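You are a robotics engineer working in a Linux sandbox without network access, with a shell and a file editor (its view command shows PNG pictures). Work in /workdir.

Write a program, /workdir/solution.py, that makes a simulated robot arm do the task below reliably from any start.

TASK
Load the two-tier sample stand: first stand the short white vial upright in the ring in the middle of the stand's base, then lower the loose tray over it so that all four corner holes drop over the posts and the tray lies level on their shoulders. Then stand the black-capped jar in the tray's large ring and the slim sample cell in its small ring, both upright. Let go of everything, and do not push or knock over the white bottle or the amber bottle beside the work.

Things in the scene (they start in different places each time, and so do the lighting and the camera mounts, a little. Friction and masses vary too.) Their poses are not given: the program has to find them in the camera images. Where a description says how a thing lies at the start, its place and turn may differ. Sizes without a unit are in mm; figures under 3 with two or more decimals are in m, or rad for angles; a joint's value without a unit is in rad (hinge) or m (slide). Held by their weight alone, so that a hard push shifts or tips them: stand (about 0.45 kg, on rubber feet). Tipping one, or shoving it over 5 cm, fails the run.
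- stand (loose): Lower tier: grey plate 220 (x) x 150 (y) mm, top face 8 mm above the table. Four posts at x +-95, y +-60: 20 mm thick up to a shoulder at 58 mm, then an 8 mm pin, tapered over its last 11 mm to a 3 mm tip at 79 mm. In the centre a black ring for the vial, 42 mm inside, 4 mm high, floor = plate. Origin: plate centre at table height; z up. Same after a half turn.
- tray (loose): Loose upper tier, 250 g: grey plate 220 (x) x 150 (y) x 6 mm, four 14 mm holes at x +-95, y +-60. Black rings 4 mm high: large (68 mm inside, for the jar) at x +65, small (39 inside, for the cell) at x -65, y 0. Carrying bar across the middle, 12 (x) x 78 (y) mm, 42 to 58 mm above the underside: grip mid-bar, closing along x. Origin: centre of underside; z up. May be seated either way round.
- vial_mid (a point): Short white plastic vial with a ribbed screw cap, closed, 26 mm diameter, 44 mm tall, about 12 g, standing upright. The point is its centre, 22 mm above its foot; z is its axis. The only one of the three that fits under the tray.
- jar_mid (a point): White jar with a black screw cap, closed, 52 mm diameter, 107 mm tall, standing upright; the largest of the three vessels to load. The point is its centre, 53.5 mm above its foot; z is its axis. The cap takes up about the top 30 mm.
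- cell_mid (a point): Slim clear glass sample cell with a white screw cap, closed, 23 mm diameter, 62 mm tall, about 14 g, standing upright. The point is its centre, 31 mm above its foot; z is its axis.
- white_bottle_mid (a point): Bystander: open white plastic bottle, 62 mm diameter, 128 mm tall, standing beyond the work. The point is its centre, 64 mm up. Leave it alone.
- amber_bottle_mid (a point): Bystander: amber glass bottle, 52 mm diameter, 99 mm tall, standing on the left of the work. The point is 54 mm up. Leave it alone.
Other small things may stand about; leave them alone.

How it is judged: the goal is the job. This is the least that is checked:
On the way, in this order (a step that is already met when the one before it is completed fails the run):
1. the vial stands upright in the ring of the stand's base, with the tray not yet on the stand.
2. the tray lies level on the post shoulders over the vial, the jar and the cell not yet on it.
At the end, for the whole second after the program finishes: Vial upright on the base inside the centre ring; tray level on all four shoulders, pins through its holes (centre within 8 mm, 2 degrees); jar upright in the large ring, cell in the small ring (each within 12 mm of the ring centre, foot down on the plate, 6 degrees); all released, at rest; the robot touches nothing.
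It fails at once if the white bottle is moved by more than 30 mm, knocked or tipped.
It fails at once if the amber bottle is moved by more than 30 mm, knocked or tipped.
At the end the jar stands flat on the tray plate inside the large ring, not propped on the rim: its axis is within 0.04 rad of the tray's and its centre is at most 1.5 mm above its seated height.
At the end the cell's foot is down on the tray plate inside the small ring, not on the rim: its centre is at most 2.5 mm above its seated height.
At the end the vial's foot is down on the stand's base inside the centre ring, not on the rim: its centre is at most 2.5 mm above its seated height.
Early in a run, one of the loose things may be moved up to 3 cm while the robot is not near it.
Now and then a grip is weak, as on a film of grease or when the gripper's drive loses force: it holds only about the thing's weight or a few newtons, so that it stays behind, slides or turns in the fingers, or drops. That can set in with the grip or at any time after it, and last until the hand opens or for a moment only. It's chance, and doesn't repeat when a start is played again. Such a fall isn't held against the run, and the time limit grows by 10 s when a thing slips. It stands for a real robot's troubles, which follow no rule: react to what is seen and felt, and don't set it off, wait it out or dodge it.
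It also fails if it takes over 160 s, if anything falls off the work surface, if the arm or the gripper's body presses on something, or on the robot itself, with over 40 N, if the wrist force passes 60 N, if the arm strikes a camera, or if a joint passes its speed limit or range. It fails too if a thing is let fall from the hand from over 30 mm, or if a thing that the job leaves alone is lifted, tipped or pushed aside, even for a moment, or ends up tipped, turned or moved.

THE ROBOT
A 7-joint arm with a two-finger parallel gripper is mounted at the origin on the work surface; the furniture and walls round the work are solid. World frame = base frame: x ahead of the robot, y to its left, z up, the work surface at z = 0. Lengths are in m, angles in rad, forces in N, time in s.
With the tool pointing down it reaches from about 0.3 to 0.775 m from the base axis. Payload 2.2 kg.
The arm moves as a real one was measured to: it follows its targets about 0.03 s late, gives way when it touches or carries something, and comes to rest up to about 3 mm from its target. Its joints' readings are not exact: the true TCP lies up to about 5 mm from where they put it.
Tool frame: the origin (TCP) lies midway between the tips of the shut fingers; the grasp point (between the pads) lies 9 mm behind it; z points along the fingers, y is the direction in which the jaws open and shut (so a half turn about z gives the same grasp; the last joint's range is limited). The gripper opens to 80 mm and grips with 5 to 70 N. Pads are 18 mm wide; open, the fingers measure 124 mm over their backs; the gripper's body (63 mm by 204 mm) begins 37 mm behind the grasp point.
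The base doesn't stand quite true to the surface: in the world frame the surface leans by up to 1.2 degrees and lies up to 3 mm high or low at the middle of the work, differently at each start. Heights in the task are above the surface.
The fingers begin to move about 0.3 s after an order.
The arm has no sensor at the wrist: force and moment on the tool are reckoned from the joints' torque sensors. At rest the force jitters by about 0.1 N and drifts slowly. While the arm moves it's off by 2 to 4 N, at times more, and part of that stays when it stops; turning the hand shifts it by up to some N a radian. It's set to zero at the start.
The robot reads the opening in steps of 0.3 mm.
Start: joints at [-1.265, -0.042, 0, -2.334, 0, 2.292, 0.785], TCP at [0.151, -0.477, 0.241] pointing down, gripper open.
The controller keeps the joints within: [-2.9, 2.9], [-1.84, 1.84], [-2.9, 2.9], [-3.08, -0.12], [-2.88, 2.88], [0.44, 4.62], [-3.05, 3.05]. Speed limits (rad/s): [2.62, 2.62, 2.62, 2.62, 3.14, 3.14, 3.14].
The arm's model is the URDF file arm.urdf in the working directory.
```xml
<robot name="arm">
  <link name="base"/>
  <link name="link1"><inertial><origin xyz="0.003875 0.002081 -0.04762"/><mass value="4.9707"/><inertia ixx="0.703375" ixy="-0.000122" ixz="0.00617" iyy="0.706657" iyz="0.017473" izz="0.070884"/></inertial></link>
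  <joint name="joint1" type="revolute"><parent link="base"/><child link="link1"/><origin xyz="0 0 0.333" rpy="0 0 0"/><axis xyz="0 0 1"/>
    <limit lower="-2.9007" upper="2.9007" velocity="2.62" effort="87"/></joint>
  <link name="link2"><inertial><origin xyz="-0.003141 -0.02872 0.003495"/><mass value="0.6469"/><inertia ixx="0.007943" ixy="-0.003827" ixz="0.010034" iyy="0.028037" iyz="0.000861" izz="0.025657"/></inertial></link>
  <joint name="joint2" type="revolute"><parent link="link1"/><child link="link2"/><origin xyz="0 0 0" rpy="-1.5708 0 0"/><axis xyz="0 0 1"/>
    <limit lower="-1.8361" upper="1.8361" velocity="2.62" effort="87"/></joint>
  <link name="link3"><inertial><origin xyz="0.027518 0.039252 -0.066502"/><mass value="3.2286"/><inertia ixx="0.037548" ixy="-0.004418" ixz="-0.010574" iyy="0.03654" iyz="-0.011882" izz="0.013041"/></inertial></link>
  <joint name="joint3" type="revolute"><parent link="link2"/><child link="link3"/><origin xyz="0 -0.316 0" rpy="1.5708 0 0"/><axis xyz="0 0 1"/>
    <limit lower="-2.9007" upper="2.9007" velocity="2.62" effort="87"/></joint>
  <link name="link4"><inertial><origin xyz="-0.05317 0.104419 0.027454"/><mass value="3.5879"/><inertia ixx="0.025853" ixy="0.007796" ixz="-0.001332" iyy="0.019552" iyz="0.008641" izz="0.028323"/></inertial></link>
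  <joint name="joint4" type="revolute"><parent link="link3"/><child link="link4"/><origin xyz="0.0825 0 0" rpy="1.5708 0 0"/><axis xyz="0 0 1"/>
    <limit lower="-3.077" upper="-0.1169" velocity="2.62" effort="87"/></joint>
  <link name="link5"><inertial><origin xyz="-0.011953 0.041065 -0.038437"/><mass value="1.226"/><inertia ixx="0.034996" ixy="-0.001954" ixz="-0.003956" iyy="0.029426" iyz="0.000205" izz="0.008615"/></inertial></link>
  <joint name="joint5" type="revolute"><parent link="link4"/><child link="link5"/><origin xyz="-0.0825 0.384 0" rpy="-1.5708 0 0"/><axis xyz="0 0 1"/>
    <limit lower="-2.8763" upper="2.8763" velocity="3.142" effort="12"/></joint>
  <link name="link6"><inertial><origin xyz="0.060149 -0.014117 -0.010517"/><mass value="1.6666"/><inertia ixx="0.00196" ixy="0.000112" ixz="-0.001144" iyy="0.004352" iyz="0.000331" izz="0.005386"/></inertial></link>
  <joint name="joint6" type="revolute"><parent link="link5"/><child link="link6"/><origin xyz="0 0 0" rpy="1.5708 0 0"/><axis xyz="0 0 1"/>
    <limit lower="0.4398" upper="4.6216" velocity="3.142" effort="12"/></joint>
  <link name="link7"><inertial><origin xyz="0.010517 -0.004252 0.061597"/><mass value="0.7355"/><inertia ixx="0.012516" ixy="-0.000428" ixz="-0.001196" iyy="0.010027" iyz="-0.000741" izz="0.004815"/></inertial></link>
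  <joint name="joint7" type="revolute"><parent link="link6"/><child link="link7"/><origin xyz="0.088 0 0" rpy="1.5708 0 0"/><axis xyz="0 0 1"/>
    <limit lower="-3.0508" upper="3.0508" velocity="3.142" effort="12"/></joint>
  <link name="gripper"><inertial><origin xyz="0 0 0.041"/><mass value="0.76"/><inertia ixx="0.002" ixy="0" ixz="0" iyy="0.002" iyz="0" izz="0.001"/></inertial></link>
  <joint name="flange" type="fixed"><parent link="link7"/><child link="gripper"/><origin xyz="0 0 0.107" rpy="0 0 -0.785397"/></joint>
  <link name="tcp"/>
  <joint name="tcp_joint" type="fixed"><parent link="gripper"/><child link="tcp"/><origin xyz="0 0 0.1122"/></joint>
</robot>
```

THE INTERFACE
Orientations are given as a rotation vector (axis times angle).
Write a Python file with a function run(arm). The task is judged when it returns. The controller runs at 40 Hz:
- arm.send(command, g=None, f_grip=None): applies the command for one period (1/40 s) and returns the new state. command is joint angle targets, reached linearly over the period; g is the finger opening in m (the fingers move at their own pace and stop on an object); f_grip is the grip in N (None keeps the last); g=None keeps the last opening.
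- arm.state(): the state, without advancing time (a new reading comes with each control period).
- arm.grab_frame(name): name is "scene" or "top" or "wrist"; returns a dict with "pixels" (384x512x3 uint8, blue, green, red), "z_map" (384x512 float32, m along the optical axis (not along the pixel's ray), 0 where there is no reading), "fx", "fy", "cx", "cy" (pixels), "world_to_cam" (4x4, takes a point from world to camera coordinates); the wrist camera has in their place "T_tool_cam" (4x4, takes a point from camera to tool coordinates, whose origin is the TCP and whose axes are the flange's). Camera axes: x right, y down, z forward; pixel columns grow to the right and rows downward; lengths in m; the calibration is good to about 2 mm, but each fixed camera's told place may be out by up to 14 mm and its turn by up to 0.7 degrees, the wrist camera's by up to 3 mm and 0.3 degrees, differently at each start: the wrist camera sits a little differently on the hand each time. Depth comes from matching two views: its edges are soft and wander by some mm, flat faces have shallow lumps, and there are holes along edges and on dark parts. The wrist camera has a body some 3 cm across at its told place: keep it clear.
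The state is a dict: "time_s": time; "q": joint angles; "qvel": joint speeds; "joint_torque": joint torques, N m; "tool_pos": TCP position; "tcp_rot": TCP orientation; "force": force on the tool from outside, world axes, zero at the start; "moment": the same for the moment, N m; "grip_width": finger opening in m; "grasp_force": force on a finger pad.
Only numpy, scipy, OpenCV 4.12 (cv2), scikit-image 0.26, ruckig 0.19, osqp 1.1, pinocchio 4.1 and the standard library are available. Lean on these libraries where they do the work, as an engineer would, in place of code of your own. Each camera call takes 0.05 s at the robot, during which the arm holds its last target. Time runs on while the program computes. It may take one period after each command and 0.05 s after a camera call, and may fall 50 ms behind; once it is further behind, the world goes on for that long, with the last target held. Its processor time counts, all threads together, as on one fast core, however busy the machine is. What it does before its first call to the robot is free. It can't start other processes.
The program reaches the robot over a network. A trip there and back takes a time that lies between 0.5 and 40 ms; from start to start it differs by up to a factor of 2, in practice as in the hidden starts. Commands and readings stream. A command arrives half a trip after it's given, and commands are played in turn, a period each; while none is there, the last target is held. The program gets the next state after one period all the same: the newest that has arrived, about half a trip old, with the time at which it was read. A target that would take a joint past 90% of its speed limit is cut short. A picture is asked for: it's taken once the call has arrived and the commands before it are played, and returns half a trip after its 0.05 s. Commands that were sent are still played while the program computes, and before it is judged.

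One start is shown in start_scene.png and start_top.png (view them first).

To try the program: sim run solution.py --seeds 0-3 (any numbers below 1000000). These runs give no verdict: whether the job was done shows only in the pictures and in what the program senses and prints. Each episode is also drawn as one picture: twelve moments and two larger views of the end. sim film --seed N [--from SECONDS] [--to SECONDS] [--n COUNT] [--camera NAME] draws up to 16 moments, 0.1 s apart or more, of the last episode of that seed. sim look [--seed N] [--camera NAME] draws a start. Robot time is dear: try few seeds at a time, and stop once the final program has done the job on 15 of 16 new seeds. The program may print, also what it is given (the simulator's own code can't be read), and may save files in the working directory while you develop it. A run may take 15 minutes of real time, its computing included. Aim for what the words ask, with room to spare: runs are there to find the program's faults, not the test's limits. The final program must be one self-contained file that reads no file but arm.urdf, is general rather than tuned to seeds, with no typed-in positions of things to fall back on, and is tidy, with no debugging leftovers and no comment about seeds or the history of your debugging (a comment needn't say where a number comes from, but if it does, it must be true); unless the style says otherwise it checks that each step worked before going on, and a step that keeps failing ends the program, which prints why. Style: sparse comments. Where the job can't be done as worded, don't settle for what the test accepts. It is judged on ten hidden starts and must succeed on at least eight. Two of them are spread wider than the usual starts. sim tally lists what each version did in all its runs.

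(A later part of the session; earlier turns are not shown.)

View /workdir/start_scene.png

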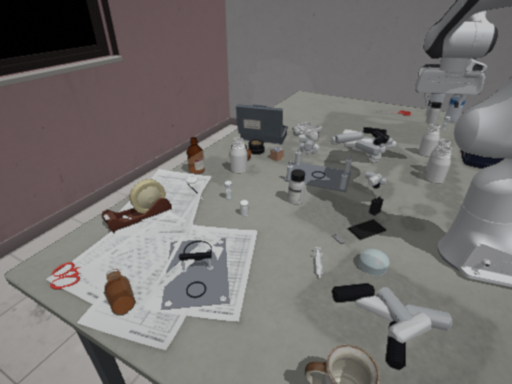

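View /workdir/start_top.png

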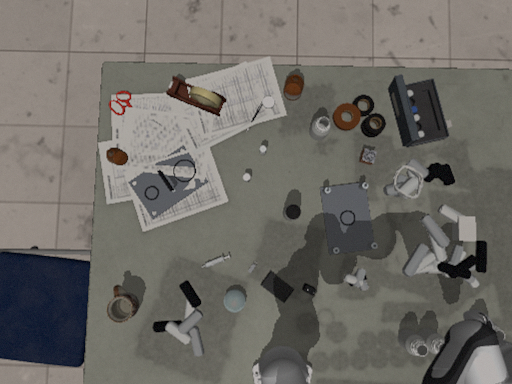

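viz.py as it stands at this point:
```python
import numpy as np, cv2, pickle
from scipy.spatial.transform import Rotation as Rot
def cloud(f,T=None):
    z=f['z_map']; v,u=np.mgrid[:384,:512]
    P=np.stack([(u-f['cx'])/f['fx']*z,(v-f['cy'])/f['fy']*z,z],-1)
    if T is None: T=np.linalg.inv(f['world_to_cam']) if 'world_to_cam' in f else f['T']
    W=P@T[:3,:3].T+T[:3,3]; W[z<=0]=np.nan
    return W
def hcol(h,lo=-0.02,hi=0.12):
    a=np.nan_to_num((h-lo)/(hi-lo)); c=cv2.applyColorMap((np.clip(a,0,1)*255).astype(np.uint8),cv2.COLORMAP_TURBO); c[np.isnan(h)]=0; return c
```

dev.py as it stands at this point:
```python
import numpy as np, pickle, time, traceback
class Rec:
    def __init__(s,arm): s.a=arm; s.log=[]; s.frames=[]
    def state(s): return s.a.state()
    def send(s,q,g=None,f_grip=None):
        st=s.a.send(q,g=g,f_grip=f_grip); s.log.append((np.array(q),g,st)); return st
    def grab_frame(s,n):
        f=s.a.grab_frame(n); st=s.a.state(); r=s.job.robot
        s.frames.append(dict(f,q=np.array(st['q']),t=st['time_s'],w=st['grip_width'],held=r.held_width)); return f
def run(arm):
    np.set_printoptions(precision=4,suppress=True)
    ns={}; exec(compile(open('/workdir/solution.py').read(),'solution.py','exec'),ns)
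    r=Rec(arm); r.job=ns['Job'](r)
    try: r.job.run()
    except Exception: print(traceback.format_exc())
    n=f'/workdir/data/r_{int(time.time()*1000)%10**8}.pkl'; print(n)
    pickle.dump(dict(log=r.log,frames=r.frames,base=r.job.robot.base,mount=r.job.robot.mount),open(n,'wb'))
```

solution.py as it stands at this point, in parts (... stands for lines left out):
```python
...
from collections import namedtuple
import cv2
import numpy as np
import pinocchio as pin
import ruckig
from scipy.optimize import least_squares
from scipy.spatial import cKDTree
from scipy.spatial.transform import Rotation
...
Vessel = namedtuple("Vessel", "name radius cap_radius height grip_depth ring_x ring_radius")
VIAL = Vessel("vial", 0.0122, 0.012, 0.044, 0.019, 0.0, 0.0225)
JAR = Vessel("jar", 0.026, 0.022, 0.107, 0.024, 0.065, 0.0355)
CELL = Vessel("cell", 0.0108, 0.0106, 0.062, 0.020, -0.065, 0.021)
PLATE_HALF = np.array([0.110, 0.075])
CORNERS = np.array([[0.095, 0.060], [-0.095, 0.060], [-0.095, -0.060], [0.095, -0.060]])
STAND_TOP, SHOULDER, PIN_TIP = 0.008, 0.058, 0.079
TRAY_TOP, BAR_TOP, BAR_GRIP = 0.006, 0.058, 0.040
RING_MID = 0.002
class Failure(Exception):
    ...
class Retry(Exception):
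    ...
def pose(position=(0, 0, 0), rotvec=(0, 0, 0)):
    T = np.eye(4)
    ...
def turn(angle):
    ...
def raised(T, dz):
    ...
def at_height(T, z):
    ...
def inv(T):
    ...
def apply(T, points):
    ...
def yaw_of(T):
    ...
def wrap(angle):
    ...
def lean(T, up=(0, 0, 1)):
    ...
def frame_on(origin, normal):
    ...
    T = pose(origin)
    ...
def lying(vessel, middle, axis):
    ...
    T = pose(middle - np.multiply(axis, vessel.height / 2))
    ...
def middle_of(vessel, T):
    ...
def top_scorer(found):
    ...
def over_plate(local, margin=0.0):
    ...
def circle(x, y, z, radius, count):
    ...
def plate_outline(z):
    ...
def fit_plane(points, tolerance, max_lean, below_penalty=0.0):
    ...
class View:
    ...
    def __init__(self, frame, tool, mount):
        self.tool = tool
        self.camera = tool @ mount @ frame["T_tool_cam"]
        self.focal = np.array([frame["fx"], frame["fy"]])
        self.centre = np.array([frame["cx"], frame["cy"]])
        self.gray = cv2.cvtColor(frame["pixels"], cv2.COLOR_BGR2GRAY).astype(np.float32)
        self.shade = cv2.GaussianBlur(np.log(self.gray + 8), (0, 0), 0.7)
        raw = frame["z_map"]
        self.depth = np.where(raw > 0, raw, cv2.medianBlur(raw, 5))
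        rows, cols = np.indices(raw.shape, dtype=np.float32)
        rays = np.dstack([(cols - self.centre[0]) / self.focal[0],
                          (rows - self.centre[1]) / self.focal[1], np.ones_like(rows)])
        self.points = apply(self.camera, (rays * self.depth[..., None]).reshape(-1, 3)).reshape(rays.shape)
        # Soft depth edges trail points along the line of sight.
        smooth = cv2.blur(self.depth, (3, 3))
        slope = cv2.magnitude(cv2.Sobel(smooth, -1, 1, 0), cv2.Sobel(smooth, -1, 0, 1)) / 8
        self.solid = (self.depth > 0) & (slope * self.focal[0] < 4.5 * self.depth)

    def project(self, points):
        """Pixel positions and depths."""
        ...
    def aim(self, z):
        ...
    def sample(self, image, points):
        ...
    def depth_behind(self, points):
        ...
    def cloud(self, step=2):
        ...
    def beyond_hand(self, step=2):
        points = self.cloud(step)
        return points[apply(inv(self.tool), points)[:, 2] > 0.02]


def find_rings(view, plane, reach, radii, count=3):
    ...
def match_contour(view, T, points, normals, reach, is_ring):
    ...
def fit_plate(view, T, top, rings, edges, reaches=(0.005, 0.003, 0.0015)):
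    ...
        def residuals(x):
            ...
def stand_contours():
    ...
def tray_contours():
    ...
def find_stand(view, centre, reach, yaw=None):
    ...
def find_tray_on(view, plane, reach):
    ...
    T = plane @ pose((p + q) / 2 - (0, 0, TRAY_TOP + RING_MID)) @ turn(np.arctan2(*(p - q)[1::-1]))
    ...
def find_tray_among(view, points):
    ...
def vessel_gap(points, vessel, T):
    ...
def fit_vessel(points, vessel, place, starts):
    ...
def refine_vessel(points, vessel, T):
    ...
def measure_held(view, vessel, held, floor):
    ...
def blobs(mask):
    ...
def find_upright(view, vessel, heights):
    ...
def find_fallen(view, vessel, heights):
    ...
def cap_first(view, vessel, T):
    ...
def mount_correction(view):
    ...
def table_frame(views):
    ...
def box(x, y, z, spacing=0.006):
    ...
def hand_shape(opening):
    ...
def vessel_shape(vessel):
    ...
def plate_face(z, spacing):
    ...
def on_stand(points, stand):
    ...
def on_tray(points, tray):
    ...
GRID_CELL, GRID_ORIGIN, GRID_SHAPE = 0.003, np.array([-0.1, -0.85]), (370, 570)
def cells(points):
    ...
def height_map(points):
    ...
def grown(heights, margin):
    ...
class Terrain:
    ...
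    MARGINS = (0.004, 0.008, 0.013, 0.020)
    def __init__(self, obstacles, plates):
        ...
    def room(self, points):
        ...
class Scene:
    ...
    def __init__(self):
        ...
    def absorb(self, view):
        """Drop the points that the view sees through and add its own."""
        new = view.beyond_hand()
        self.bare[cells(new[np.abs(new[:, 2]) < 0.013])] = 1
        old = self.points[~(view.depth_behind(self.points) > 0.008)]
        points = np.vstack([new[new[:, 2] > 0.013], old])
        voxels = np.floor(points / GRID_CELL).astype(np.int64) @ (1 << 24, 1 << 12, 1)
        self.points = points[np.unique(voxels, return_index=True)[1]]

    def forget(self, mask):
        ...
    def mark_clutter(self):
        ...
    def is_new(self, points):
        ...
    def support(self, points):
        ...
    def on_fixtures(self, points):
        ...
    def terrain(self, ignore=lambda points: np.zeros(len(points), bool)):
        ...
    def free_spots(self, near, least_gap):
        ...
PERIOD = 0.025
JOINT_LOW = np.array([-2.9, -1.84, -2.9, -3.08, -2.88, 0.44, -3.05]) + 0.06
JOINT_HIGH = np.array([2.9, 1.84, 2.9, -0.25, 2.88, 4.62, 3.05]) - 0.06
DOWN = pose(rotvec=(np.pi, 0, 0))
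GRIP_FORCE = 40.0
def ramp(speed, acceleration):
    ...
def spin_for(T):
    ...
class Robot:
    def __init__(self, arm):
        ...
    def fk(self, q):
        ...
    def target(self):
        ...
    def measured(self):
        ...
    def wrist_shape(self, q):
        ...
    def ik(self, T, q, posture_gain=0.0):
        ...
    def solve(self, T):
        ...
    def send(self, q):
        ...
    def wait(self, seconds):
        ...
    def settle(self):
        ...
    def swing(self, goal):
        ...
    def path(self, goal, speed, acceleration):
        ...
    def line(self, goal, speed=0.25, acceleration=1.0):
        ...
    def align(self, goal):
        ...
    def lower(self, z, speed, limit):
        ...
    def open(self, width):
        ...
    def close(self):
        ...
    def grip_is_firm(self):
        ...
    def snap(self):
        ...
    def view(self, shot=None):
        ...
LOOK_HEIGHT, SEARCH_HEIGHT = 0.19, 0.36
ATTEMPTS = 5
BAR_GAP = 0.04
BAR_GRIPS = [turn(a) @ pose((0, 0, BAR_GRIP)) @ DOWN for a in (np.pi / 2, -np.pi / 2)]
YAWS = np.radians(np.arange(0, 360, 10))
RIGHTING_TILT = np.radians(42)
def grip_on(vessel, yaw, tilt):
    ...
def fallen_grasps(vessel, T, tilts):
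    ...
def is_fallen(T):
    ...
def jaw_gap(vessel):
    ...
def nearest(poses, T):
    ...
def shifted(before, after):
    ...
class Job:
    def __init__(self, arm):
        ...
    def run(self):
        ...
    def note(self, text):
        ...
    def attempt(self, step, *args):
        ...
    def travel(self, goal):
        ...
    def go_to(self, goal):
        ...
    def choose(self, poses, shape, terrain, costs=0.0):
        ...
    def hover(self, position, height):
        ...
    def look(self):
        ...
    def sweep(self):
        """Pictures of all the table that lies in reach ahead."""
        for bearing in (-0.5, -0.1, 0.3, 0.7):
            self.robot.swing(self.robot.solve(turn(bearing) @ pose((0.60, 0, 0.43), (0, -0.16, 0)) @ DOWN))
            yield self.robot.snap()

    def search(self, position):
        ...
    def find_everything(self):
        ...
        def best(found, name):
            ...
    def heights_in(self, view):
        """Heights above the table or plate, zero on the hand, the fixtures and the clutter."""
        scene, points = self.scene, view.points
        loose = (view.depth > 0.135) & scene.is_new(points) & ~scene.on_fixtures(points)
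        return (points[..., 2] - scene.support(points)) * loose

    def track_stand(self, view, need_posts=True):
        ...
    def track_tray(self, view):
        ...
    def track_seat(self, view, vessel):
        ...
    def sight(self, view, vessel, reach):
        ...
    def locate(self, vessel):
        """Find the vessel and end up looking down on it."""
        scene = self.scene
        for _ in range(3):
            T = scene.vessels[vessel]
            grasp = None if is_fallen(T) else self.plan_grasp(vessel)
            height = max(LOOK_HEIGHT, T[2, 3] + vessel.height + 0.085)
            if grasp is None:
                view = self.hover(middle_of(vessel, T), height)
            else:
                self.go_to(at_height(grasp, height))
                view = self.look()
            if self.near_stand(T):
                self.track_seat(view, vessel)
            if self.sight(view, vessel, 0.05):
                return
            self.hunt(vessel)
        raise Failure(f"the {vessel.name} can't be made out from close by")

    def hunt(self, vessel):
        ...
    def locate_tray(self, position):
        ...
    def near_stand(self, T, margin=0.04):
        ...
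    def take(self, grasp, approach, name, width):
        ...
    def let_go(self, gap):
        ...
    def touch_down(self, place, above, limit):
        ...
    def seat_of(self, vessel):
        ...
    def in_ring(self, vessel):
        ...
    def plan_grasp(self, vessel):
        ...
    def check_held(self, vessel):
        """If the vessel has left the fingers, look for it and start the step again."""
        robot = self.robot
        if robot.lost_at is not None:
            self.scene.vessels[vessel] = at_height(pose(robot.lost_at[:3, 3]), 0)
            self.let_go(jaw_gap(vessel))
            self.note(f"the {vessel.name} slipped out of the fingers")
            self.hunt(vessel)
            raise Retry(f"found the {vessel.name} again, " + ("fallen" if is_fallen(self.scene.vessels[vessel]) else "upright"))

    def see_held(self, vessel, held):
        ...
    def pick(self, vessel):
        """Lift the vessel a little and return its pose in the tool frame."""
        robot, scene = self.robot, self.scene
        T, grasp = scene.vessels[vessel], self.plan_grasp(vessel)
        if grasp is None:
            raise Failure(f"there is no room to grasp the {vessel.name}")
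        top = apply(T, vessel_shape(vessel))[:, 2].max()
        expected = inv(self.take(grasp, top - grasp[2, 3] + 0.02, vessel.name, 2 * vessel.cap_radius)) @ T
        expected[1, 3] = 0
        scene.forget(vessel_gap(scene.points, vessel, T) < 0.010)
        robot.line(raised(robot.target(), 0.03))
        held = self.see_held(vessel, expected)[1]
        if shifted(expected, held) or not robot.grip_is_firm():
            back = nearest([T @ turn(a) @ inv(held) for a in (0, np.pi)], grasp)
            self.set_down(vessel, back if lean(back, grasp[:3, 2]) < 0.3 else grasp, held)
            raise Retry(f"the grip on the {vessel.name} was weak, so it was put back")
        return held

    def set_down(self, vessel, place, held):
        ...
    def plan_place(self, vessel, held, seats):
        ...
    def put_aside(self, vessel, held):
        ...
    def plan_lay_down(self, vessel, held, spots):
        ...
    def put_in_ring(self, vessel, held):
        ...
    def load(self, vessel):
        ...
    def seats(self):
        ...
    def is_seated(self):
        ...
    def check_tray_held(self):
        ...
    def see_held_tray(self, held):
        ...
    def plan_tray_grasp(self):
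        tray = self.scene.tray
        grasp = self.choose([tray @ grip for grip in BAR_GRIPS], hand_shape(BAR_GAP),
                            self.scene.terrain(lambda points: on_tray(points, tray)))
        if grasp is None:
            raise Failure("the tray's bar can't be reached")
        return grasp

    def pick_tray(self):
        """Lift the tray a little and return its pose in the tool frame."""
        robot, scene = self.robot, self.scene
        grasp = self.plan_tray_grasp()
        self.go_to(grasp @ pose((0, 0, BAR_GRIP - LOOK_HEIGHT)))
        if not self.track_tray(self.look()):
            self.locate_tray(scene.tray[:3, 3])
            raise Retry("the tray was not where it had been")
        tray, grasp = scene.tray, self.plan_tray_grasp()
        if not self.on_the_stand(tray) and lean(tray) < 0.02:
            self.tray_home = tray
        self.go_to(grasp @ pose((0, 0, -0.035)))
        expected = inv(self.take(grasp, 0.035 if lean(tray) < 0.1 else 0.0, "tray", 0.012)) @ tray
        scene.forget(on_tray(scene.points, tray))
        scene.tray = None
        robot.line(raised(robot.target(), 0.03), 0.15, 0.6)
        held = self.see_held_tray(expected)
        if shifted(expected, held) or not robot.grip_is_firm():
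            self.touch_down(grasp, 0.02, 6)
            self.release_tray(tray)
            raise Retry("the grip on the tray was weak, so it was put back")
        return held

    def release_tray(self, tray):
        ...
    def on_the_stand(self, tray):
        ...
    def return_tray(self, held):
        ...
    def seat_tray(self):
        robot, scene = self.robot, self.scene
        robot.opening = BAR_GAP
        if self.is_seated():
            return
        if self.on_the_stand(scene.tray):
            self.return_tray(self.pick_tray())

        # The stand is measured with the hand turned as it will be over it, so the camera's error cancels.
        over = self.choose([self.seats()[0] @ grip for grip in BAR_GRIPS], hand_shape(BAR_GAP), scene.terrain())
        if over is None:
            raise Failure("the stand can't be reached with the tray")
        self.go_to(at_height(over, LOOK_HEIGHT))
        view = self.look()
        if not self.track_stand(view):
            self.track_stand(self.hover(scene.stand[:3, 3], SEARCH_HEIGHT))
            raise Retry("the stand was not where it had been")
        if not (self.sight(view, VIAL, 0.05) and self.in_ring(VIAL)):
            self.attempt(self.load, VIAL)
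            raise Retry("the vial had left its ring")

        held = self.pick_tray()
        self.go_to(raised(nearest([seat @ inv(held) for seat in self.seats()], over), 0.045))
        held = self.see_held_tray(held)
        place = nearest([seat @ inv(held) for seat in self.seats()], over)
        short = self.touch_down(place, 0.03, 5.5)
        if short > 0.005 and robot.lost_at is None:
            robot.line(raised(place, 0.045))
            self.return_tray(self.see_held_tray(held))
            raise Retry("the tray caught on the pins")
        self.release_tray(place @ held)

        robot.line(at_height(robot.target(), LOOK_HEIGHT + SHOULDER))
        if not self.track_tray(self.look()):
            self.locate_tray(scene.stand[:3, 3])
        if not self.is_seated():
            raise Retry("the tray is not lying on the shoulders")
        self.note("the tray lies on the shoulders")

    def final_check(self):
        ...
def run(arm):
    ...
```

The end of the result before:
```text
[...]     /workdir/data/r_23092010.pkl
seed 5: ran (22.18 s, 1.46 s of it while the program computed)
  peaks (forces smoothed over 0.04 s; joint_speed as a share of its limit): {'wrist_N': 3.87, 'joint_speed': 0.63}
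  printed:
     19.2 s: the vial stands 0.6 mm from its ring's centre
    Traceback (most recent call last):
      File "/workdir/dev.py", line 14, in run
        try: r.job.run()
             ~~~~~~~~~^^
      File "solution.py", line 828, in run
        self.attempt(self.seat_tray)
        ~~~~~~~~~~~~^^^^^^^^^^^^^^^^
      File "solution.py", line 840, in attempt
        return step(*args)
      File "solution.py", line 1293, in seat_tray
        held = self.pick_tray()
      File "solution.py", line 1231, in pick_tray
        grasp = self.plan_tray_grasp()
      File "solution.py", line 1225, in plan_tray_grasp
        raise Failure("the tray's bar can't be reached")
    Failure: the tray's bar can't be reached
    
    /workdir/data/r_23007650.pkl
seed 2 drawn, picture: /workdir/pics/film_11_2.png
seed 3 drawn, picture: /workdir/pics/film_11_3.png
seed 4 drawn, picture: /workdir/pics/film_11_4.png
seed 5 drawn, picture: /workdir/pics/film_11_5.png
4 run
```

```bash
cd /workdir; wc solution.py; grep -n "^def \|^class " solution.py | awk -F'[ (]' '{print $2}' | sort | uniq -d; cat > replay.py <<'E'
import pickle,sys,traceback,numpy as np,cv2
np.set_printoptions(precision=4,suppress=True,linewidth=200)
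class End(Exception): pass
class Rep:
    def __init__(s,d): s.d=d; s.i=0; s.k=0; s.cur=d['log'][0][2]
    def state(s): return s.cur
    def send(s,q,g=None,f_grip=None):
        if s.i>=len(s.d['log']): raise End()
        s.cur=s.d['log'][s.i][2]; s.i+=1; return s.cur
    def grab_frame(s,n):
        if s.k>=len(s.d['frames']): raise End()
        f=s.d['frames'][s.k]; s.k+=1
        s.i=next((i for i,l in enumerate(s.d['log']) if l[2]['time_s']>f['t']),len(s.d['log'])); s.cur=dict(s.d['log'][s.i-1][2],q=f['q'],time_s=f['t']); return f
def load(n):
    import solution as S
    d=pickle.load(open(n,'rb')); r=Rep(d); j=S.Job(r); return S,j,r
def mapimg(h,name='m1.png'):
    from viz import hcol
    cv2.imwrite(name,cv2.resize(hcol(h[::-1,::-1].astype(float),0,.14),None,fx=3,fy=3,interpolation=cv2.INTER_NEAREST))
E
cat > t4.py <<'E'
from replay import *
for n in ('23054976','23007650'):
    S,j,r=load(f'data/r_{n}.pkl')
    oc=j.choose
    def ch(poses,shape,terrain,costs=0.):
        res=oc(poses,shape,terrain,costs)
        if res is None:
            P=np.array([S.apply(T,shape) for T in poses]); print('none',r.cur['time_s'],terrain.room(P),[j.robot.solve(S.raised(T,.14)) for T in poses], [T[:3,3] for T in poses])
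            for p in P:
                h=S.grown(terrain.obstacles,.004)[S.cells(p)]; bad=(h>0)&(p[:,2]<h+.004); print(bad.sum(),p[bad][:3],h[bad][:3], (p[:,2]<terrain.plates[S.cells(p)]+.001).sum())
            mapimg(terrain.heights,f'm{1+(n[3]=="0")}.png')
        return res
    j.choose=ch
    try: j.run()
    except Exception as e: print(repr(e))
E
python3 t4.py
```

View /workdir/m1.png

```text
 1325  6479 57245 solution.py
none 17.525 [1] [array([-0.2879,  0.3668,  0.0046, -1.9775,  0.0247,  2.346 , -0.7367])] [array([ 0.5884, -0.1663,  0.0345])]
0 [] [] 0
 25.9 s: the way to the vial's ring was not clear
 44.8 s: the vial stands 1.0 mm from its ring's centre
none 44.7583 [1 1] [array([-0.2839,  0.2643,  0.0014, -1.9423,  0.0152,  2.2081,  2.3087]), array([-0.2839,  0.2643,  0.0014, -1.9423,  0.0152,  2.2081, -0.8329])] [array([ 0.5862, -0.1648,  0.1002]), array([ 0.5862, -0.1648,  0.1002])]
0 [] [] 0
0 [] [] 0
Failure("the stand can't be reached with the tray")
 19.2 s: the vial stands 0.6 mm from its ring's centre
none 20.775 [0 0] [array([-0.0874, -0.095 , -0.0003, -2.5984,  0.042 ,  2.4994,  1.7997]), array([-0.0874, -0.095 , -0.0003, -2.5984,  0.042 ,  2.4994, -1.3419])] [array([ 0.4332, -0.0325,  0.0401]), array([ 0.4332, -0.0325,  0.0401])]
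9 [[ 0.4476 -0.016   0.0522]
 [ 0.4475 -0.0159  0.0462]
 [ 0.4475 -0.0159  0.0402]] [0.0522 0.0522 0.0522] 0
9 [[ 0.4526 -0.0269  0.0521]
 [ 0.4526 -0.0268  0.0461]
 [ 0.4526 -0.0268  0.0401]] [0.0523 0.0523 0.0523] 0
Failure("the tray's bar can't be reached")
```

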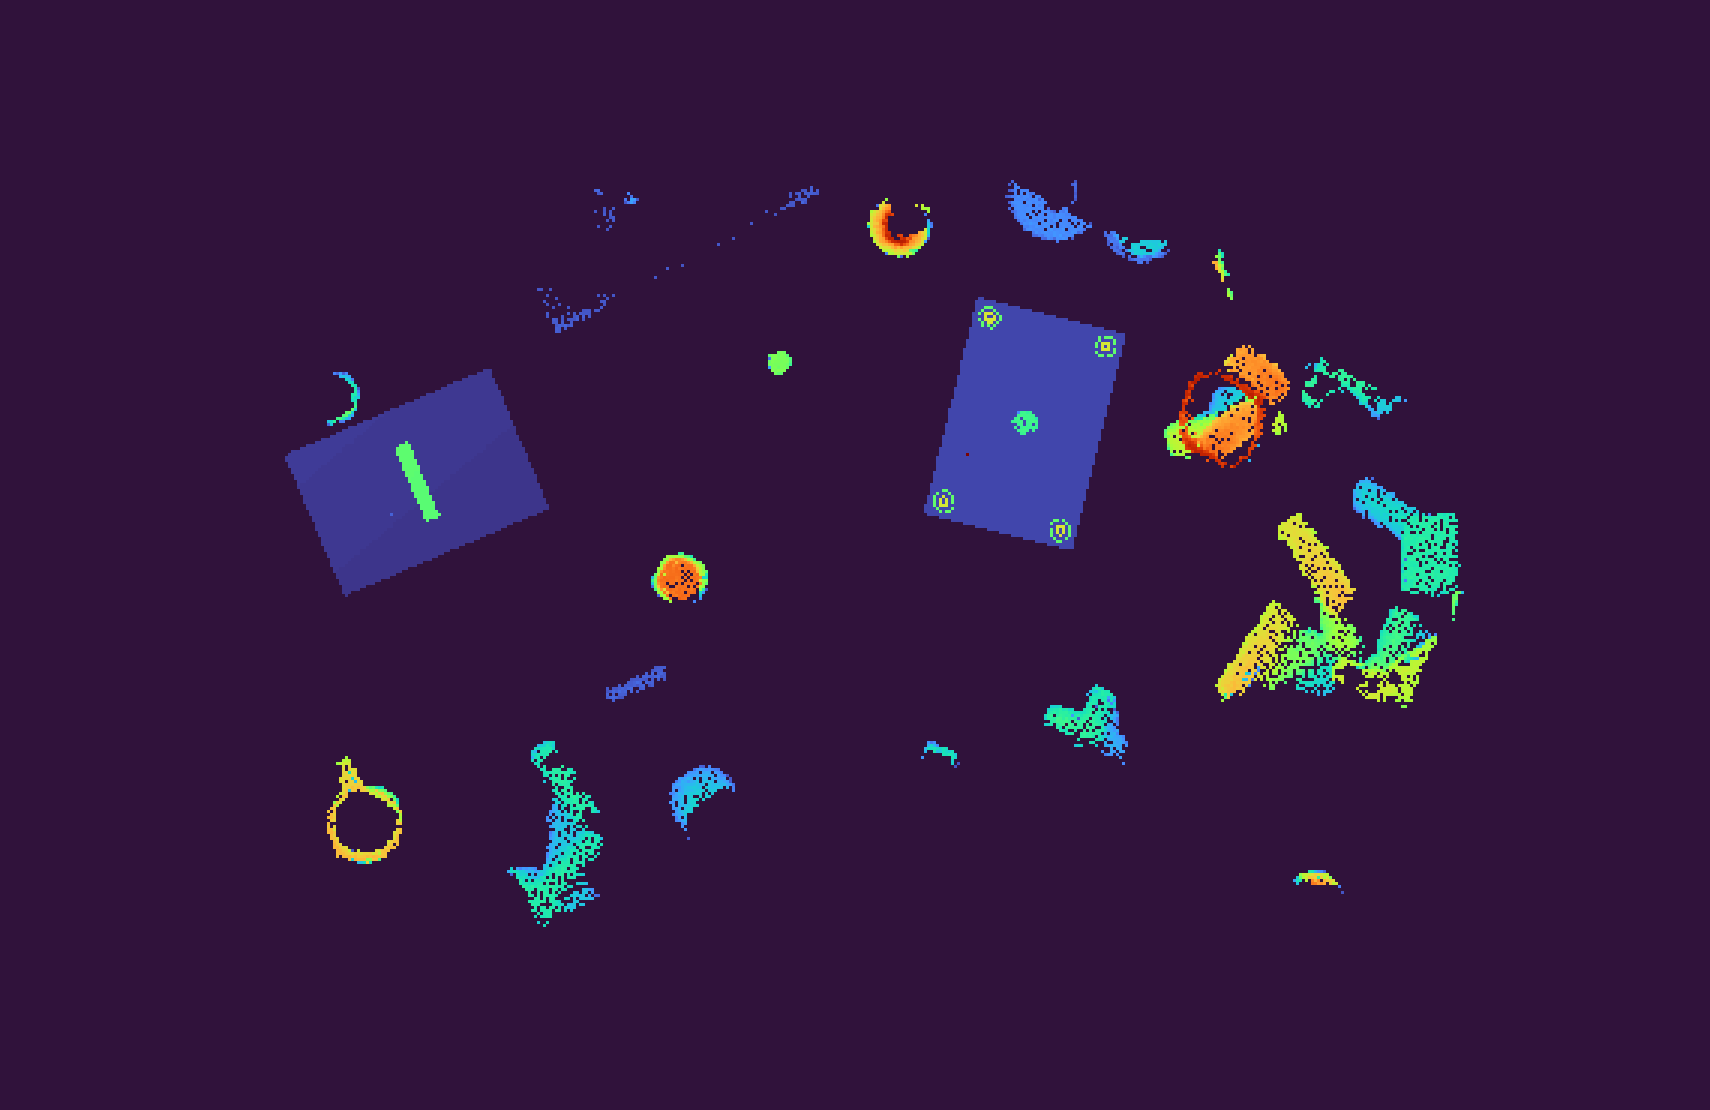

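```bash
cd /workdir; python3 - <<'E'
s=open('solution.py').read()
def rep(a,b,n=1):
    global s
    assert s.count(a)==n,(a,s.count(a)); s=s.replace(a,b)
rep('''        points = self.cloud(step)
        return points[apply(inv(self.tool), points)[:, 2] > 0.02]
''','''        return self.points[::step, ::step][(self.solid & ~self.hand)[::step, ::step]]
''')
rep('''        self.solid = (self.depth > 0) & (slope * self.focal[0] < 4.5 * self.depth)
''','''        self.solid = (self.depth > 0) & (slope * self.focal[0] < 4.5 * self.depth)
        close = (self.depth > 0) & (self.depth < 0.13)
        self.hand = cv2.dilate(close.astype(np.uint8), np.ones((13, 13), np.uint8)) > 0
''')
rep("loose = (view.depth > 0.135) & scene","loose = ~view.hand & scene")
rep('''        old = self.points[~(view.depth_behind(self.points) > 0.008)]
        points = np.vstack([new[new[:, 2] > 0.013], old])
''','''        new = new[new[:, 2] > 0.013]
        new = new[cKDTree(new).query(new, 5)[0][:, -1] < 0.008]
        points = np.vstack([new, self.points[~(view.depth_behind(self.points) > 0.008)]])
''')
rep('''        for bearing in (-0.5, -0.1, 0.3, 0.7):
            self.robot.swing(self.robot.solve(turn(bearing) @ pose((0.60, 0, 0.43), (0, -0.16, 0)) @ DOWN))
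''','''        for bearing, pitch in ((-0.5, 0.38), (-0.3, 0.1), (0.0, 0.38), (0.2, 0.1), (0.55, 0.38), (0.7, 0.1)):
            self.robot.swing(self.robot.solve(turn(bearing) @ pose((0.61, 0, 0.43), (0, -pitch, 0)) @ DOWN))
''')
rep('''        grasp = self.choose([tray @ grip for grip in BAR_GRIPS], hand_shape(BAR_GAP),
                            self.scene.terrain(lambda points: on_tray(points, tray)))
        if grasp is None:
            raise Failure("the tray's bar can't be reached")
        return grasp
''','''        return self.choose([tray @ grip for grip in BAR_GRIPS], hand_shape(BAR_GAP),
                           self.scene.terrain(lambda points: on_tray(points, tray)))
''')
rep('''        self.go_to(grasp @ pose((0, 0, BAR_GRIP - LOOK_HEIGHT)))
        if not self.track_tray(self.look()):
            self.locate_tray(scene.tray[:3, 3])
            raise Retry("the tray was not where it had been")
        tray, grasp = scene.tray, self.plan_tray_grasp()
''','''        if grasp is None:
            view = self.hover(scene.tray[:3, 3], scene.tray[2, 3] + LOOK_HEIGHT)
        else:
            self.go_to(grasp @ pose((0, 0, BAR_GRIP - LOOK_HEIGHT)))
            view = self.look()
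        grasp = self.plan_tray_grasp() if self.track_tray(view) else None
        if grasp is None:
            self.locate_tray(scene.tray[:3, 3])
            raise Retry("no clear way to the tray's bar was seen")
        tray = scene.tray
''')
rep('''        if over is None:
            raise Failure("the stand can't be reached with the tray")
        self.go_to(at_height(over, LOOK_HEIGHT))
        view = self.look()
        if not self.track_stand(view):
            self.track_stand(self.hover(scene.stand[:3, 3], SEARCH_HEIGHT))
            raise Retry("the stand was not where it had been")
''','''        if over is not None:
            self.go_to(at_height(over, LOOK_HEIGHT))
            view = self.look()
        if over is None or not self.track_stand(view):
            self.track_stand(self.hover(scene.stand[:3, 3], SEARCH_HEIGHT))
            raise Retry("no clear way to the stand's posts was seen")
''')
rep('''            raise Failure(f"there is no room to grasp the {vessel.name}")''','''            self.hunt(vessel)
            raise Retry(f"there is no room to grasp the {vessel.name}")''')
open('solution.py','w').write(s)
E
cat > dev.py <<'E'
import numpy as np, pickle, time, traceback, os, json, glob
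class Rec:
    def __init__(s,arm,cfg): s.a=arm; s.log=[]; s.frames=[]; s.cfg=cfg; s.t0=None; s.open_until=-1
    def state(s): return s.a.state()
    def send(s,q,g=None,f_grip=None):
        t=s.a.state()['time_s']; hw=s.job.robot.held_width
        if not hw: s.t0=None
        elif s.t0 is None: s.t0=t
        if hw:
            name='tray' if hw<.015 else 'cell' if hw<.0228 else 'vial' if hw<.03 else 'jar'
            if s.cfg.get(name) and t-s.t0>s.cfg[name][0]:
                s.cfg[name].pop(0); s.open_until=t+.5; s.w=hw+.012; print(f'   INJECT drop {name} at {t:.1f}')
        if t<s.open_until: g=s.w
        st=s.a.send(q,g=g,f_grip=f_grip); s.log.append((np.array(q),g,st)); return st
    def grab_frame(s,n):
        f=s.a.grab_frame(n); st=s.a.state(); r=s.job.robot
        s.frames.append(dict(f,q=np.array(st['q']),t=st['time_s'],w=st['grip_width'],held=r.held_width)); return f
def run(arm):
    np.set_printoptions(precision=4,suppress=True)
    cfg={}
    for p in sorted(glob.glob('/workdir/queue/*.json')):
        try: os.rename(p,p+'.used'); cfg=json.load(open(p+'.used')); break
        except OSError: pass
    print(cfg)
    ns={}; exec(compile(open('/workdir/solution.py').read(),'solution.py','exec'),ns)
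    r=Rec(arm,cfg); r.job=ns['Job'](r)
    n=f'/workdir/data/r_{int(time.time()*1000)%10**8}_{os.getpid()}.pkl'; print(n)
    try: r.job.run()
    except Exception: print(traceback.format_exc()[-900:])
    finally: pickle.dump(dict(log=r.log,frames=r.frames,base=r.job.robot.base,mount=r.job.robot.mount),open(n,'wb'))
E
mkdir -p queue; q(){ echo "$2" > queue/$1.json; }; q a '{"vial":[2.0]}'; q b '{"cell":[2.0]}'; q c '{"jar":[2.0]}'; q d '{"tray":[2.6]}'; sim run dev.py --seeds 2,5,6,7
```

```text
seed 2: ran (73.91 s, 4.23 s of it while the program computed)
  peaks (forces smoothed over 0.04 s; joint_speed as a share of its limit): {'wrist_N': 4.95, 'joint_speed': 0.64}
  printed:
    {'cell': [2.0]}
    /workdir/data/r_23161861_1686.pkl
     21.2 s: the vial stands 0.4 mm from its ring's centre
     38.4 s: the tray lies on the shoulders
     51.7 s: the jar stands 2.2 mm from its ring's centre
       INJECT drop cell at 58.4
     60.6 s: the cell slipped out of the fingers
     61.8 s: found the cell again, fallen
     63.2 s: standing the cell up
     64.5 s: there is no room to grasp the cell
     65.8 s: standing the cell up
     67.1 s: there is no room to grasp the cell
     68.4 s: standing the cell up
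     69.7 s: there is no room to grasp the cell
     71.1 s: standing the cell up
     72.4 s: there is no room to grasp the cell
    Traceback (most recent call last):
      File "/workdir/dev.py", line 28, in run
        try: r.job.run()
             ~~~~~~~~~^^
      File "solution.py", line 832, in run
        self.attempt(self.load, CELL)
        ~~~~~~~~~~~~^^^^^^^^^^^^^^^^^
      File "solution.py", line 846, in attempt
        raise Failure(f"{why}, after {ATTEMPTS} attempts")
    Failure: there is no room to grasp the cell, after 5 attempts
seed 5: stopped at 180.01 s: out of time (180.01 s, 4.91 s of it while the program computed)
  peaks (forces smoothed over 0.04 s; joint_speed as a share of its limit): {'wrist_N': 5.21, 'joint_speed': 0.65}
  printed:
    Traceback (most recent call last):
      File "/workdir/dev.py", line 28, in run
        try: r.job.run()
             ~~~~~~~~~^^
      File "solution.py", line 831, in run
        self.attempt(self.load, JAR)
        ~~~~~~~~~~~~^^^^^^^^^^^^^^^^
      File "solution.py", line 842, in attempt
        return step(*args)
      File "solution.py", line 1186, in load
        self.put_in_ring(vessel, self.pick(vessel))
        ~~~~~~~~~~~~~~~~^^^^^^^^^^^^^^^^^^^^^^^^^^^
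      File "solution.py", line 1175, in put_in_ring
        self.set_down(vessel, place, held)
        ~~~~~~~~~~~~~^^^^^^^^^^^^^^^^^^^^^
      File "solution.py", line 1124, in set_down
        self.touch_down(place, 0.014, 3.5)
        ~~~~~~~~~~~~~~~^^^^^^^^^^^^^^^^^^^
      File "solution.py", line 1058, in touch_down
        robot.align(raised(place, above))
        ~~~~~~~~~~~^^^^^^^^^^^^^^^^^^^^^^
      File "solution.py", line 726, in align
        self.line(goal)
        ~~~~~~~~~^^^^^^
      File "solution.py", line 722, in line
        self.send(q)
        ~~~~~~~~~^^^
      File "solution.py", line 682, in send
        self.state = self.arm.send(q, g=self.opening, f_grip=GRIP_FORCE)
                     ~~~~~~~~~~~~~^^^^^^^^^^^^^^^^^^^^^^^^^^^^^^^^^^^^^^
      File "/workdir/dev.py", line 14, in send
        st=s.a.send(q,g=g,f_grip=f_grip); s.log.append((np.array(q),g,st)); return st
    Over: ended
    
    During handling of the above exception, another exception occurred:
    
    Traceback (most recent call last):
      File "/workdir/dev.py", line 30, in run
        finally: pickle.dump(dict(log=r.log,frames=r.frames,base=r.job.robot.base,mount=r.job.robot.mount),open(n,'wb'))
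                 ~~~~~~~~~~~^^^^^^^^^^^^^^^^^^^^^^^^^^^^^^^^^^^^^^^^^^^^^^^^^^^^^^^^^^^^^^^^^^^^^^^^^^^^^^^^^^^^^^^^^^^^
    OSError: [Errno 27] File too large
    {'vial': [2.0]}
    /workdir/data/r_23161859_1689.pkl
       INJECT drop vial at 15.6
     17.9 s: the vial slipped out of the fingers
     19.2 s: found the vial again, fallen
     20.6 s: standing the vial up
     35.7 s: standing the vial up
     48.7 s: standing the vial up
     62.2 s: the vial is not standing in its ring
     62.7 s: standing the vial up
     76.5 s: standing the vial up
     90.5 s: standing the vial up
    104.4 s: the vial is not standing in its ring
    105.0 s: standing the vial up
    118.5 s: standing the vial up
    145.8 s: the vial stands 1.7 mm from its ring's centre
    154.3 s: the tray slipped out of the fingers
    155.7 s: found the tray again
    172.2 s: the tray lies on the shoulders
seed 6: ran (120.16 s, 4.26 s of it while the program computed)
  peaks (forces smoothed over 0.04 s; joint_speed as a share of its limit): {'wrist_N': 5.18, 'joint_speed': 0.64}
  printed:
    {'jar': [2.0]}
    /workdir/data/r_23162260_1691.pkl
     23.1 s: the vial stands 1.9 mm from its ring's centre
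     39.6 s: the tray lies on the shoulders
       INJECT drop jar at 45.8
     48.7 s: the jar slipped out of the fingers
     52.8 s: found the jar again, fallen
     54.4 s: standing the jar up
     83.7 s: the way to the jar's ring was not clear
     91.9 s: the grip on the jar was weak, so it was put back
    105.3 s: the way to the jar's ring was not clear
    118.7 s: the way to the jar's ring was not clear
    Traceback (most recent call last):
      File "/workdir/dev.py", line 28, in run
        try: r.job.run()
             ~~~~~~~~~^^
      File "solution.py", line 831, in run
        self.attempt(self.load, JAR)
        ~~~~~~~~~~~~^^^^^^^^^^^^^^^^
      File "solution.py", line 846, in attempt
        raise Failure(f"{why}, after {ATTEMPTS} attempts")
    Failure: the way to the jar's ring was not clear, after 5 attempts
seed 7: ran (54.56 s, 3.67 s of it while the program computed)
  peaks (forces smoothed over 0.04 s; joint_speed as a share of its limit): {'wrist_N': 4.91, 'joint_speed': 0.64}
  printed:
    {'tray': [2.6]}
    /workdir/data/r_23162347_1690.pkl
     22.4 s: the vial stands 1.4 mm from its ring's centre
       INJECT drop tray at 31.4
     33.9 s: the tray slipped out of the fingers
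     35.2 s: found the tray again
     40.9 s: standing the vial up
     42.3 s: there is no room to grasp the vial
     43.6 s: standing the vial up
     45.0 s: there is no room to grasp the vial
     46.2 s: standing the vial up
     47.6 s: there is no room to grasp the vial
     49.0 s: standing the vial up
     50.4 s: there is no room to grasp the vial
     51.7 s: standing the vial up
     53.1 s: there is no room to grasp the vial
    Traceback (most recent call last):
      File "/workdir/dev.py", line 28, in run
        try: r.job.run()
             ~~~~~~~~~^^
      File "solution.py", line 830, in run
        self.attempt(self.seat_tray)
        ~~~~~~~~~~~~^^^^^^^^^^^^^^^^
      File "solution.py", line 842, in attempt
        return step(*args)
      File "solution.py", line 1294, in seat_tray
        self.attempt(self.load, VIAL)
        ~~~~~~~~~~~~^^^^^^^^^^^^^^^^^
      File "solution.py", line 846, in attempt
        raise Failure(f"{why}, after {ATTEMPTS} attempts")
    Failure: there is no room to grasp the vial, after 5 attempts
seed 2 drawn, picture: /workdir/pics/film_15_2.png
seed 5 drawn, picture: /workdir/pics/film_15_5.png
seed 6 drawn, picture: /workdir/pics/film_15_6.png
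seed 7 drawn, picture: /workdir/pics/film_15_7.png
4 run
```

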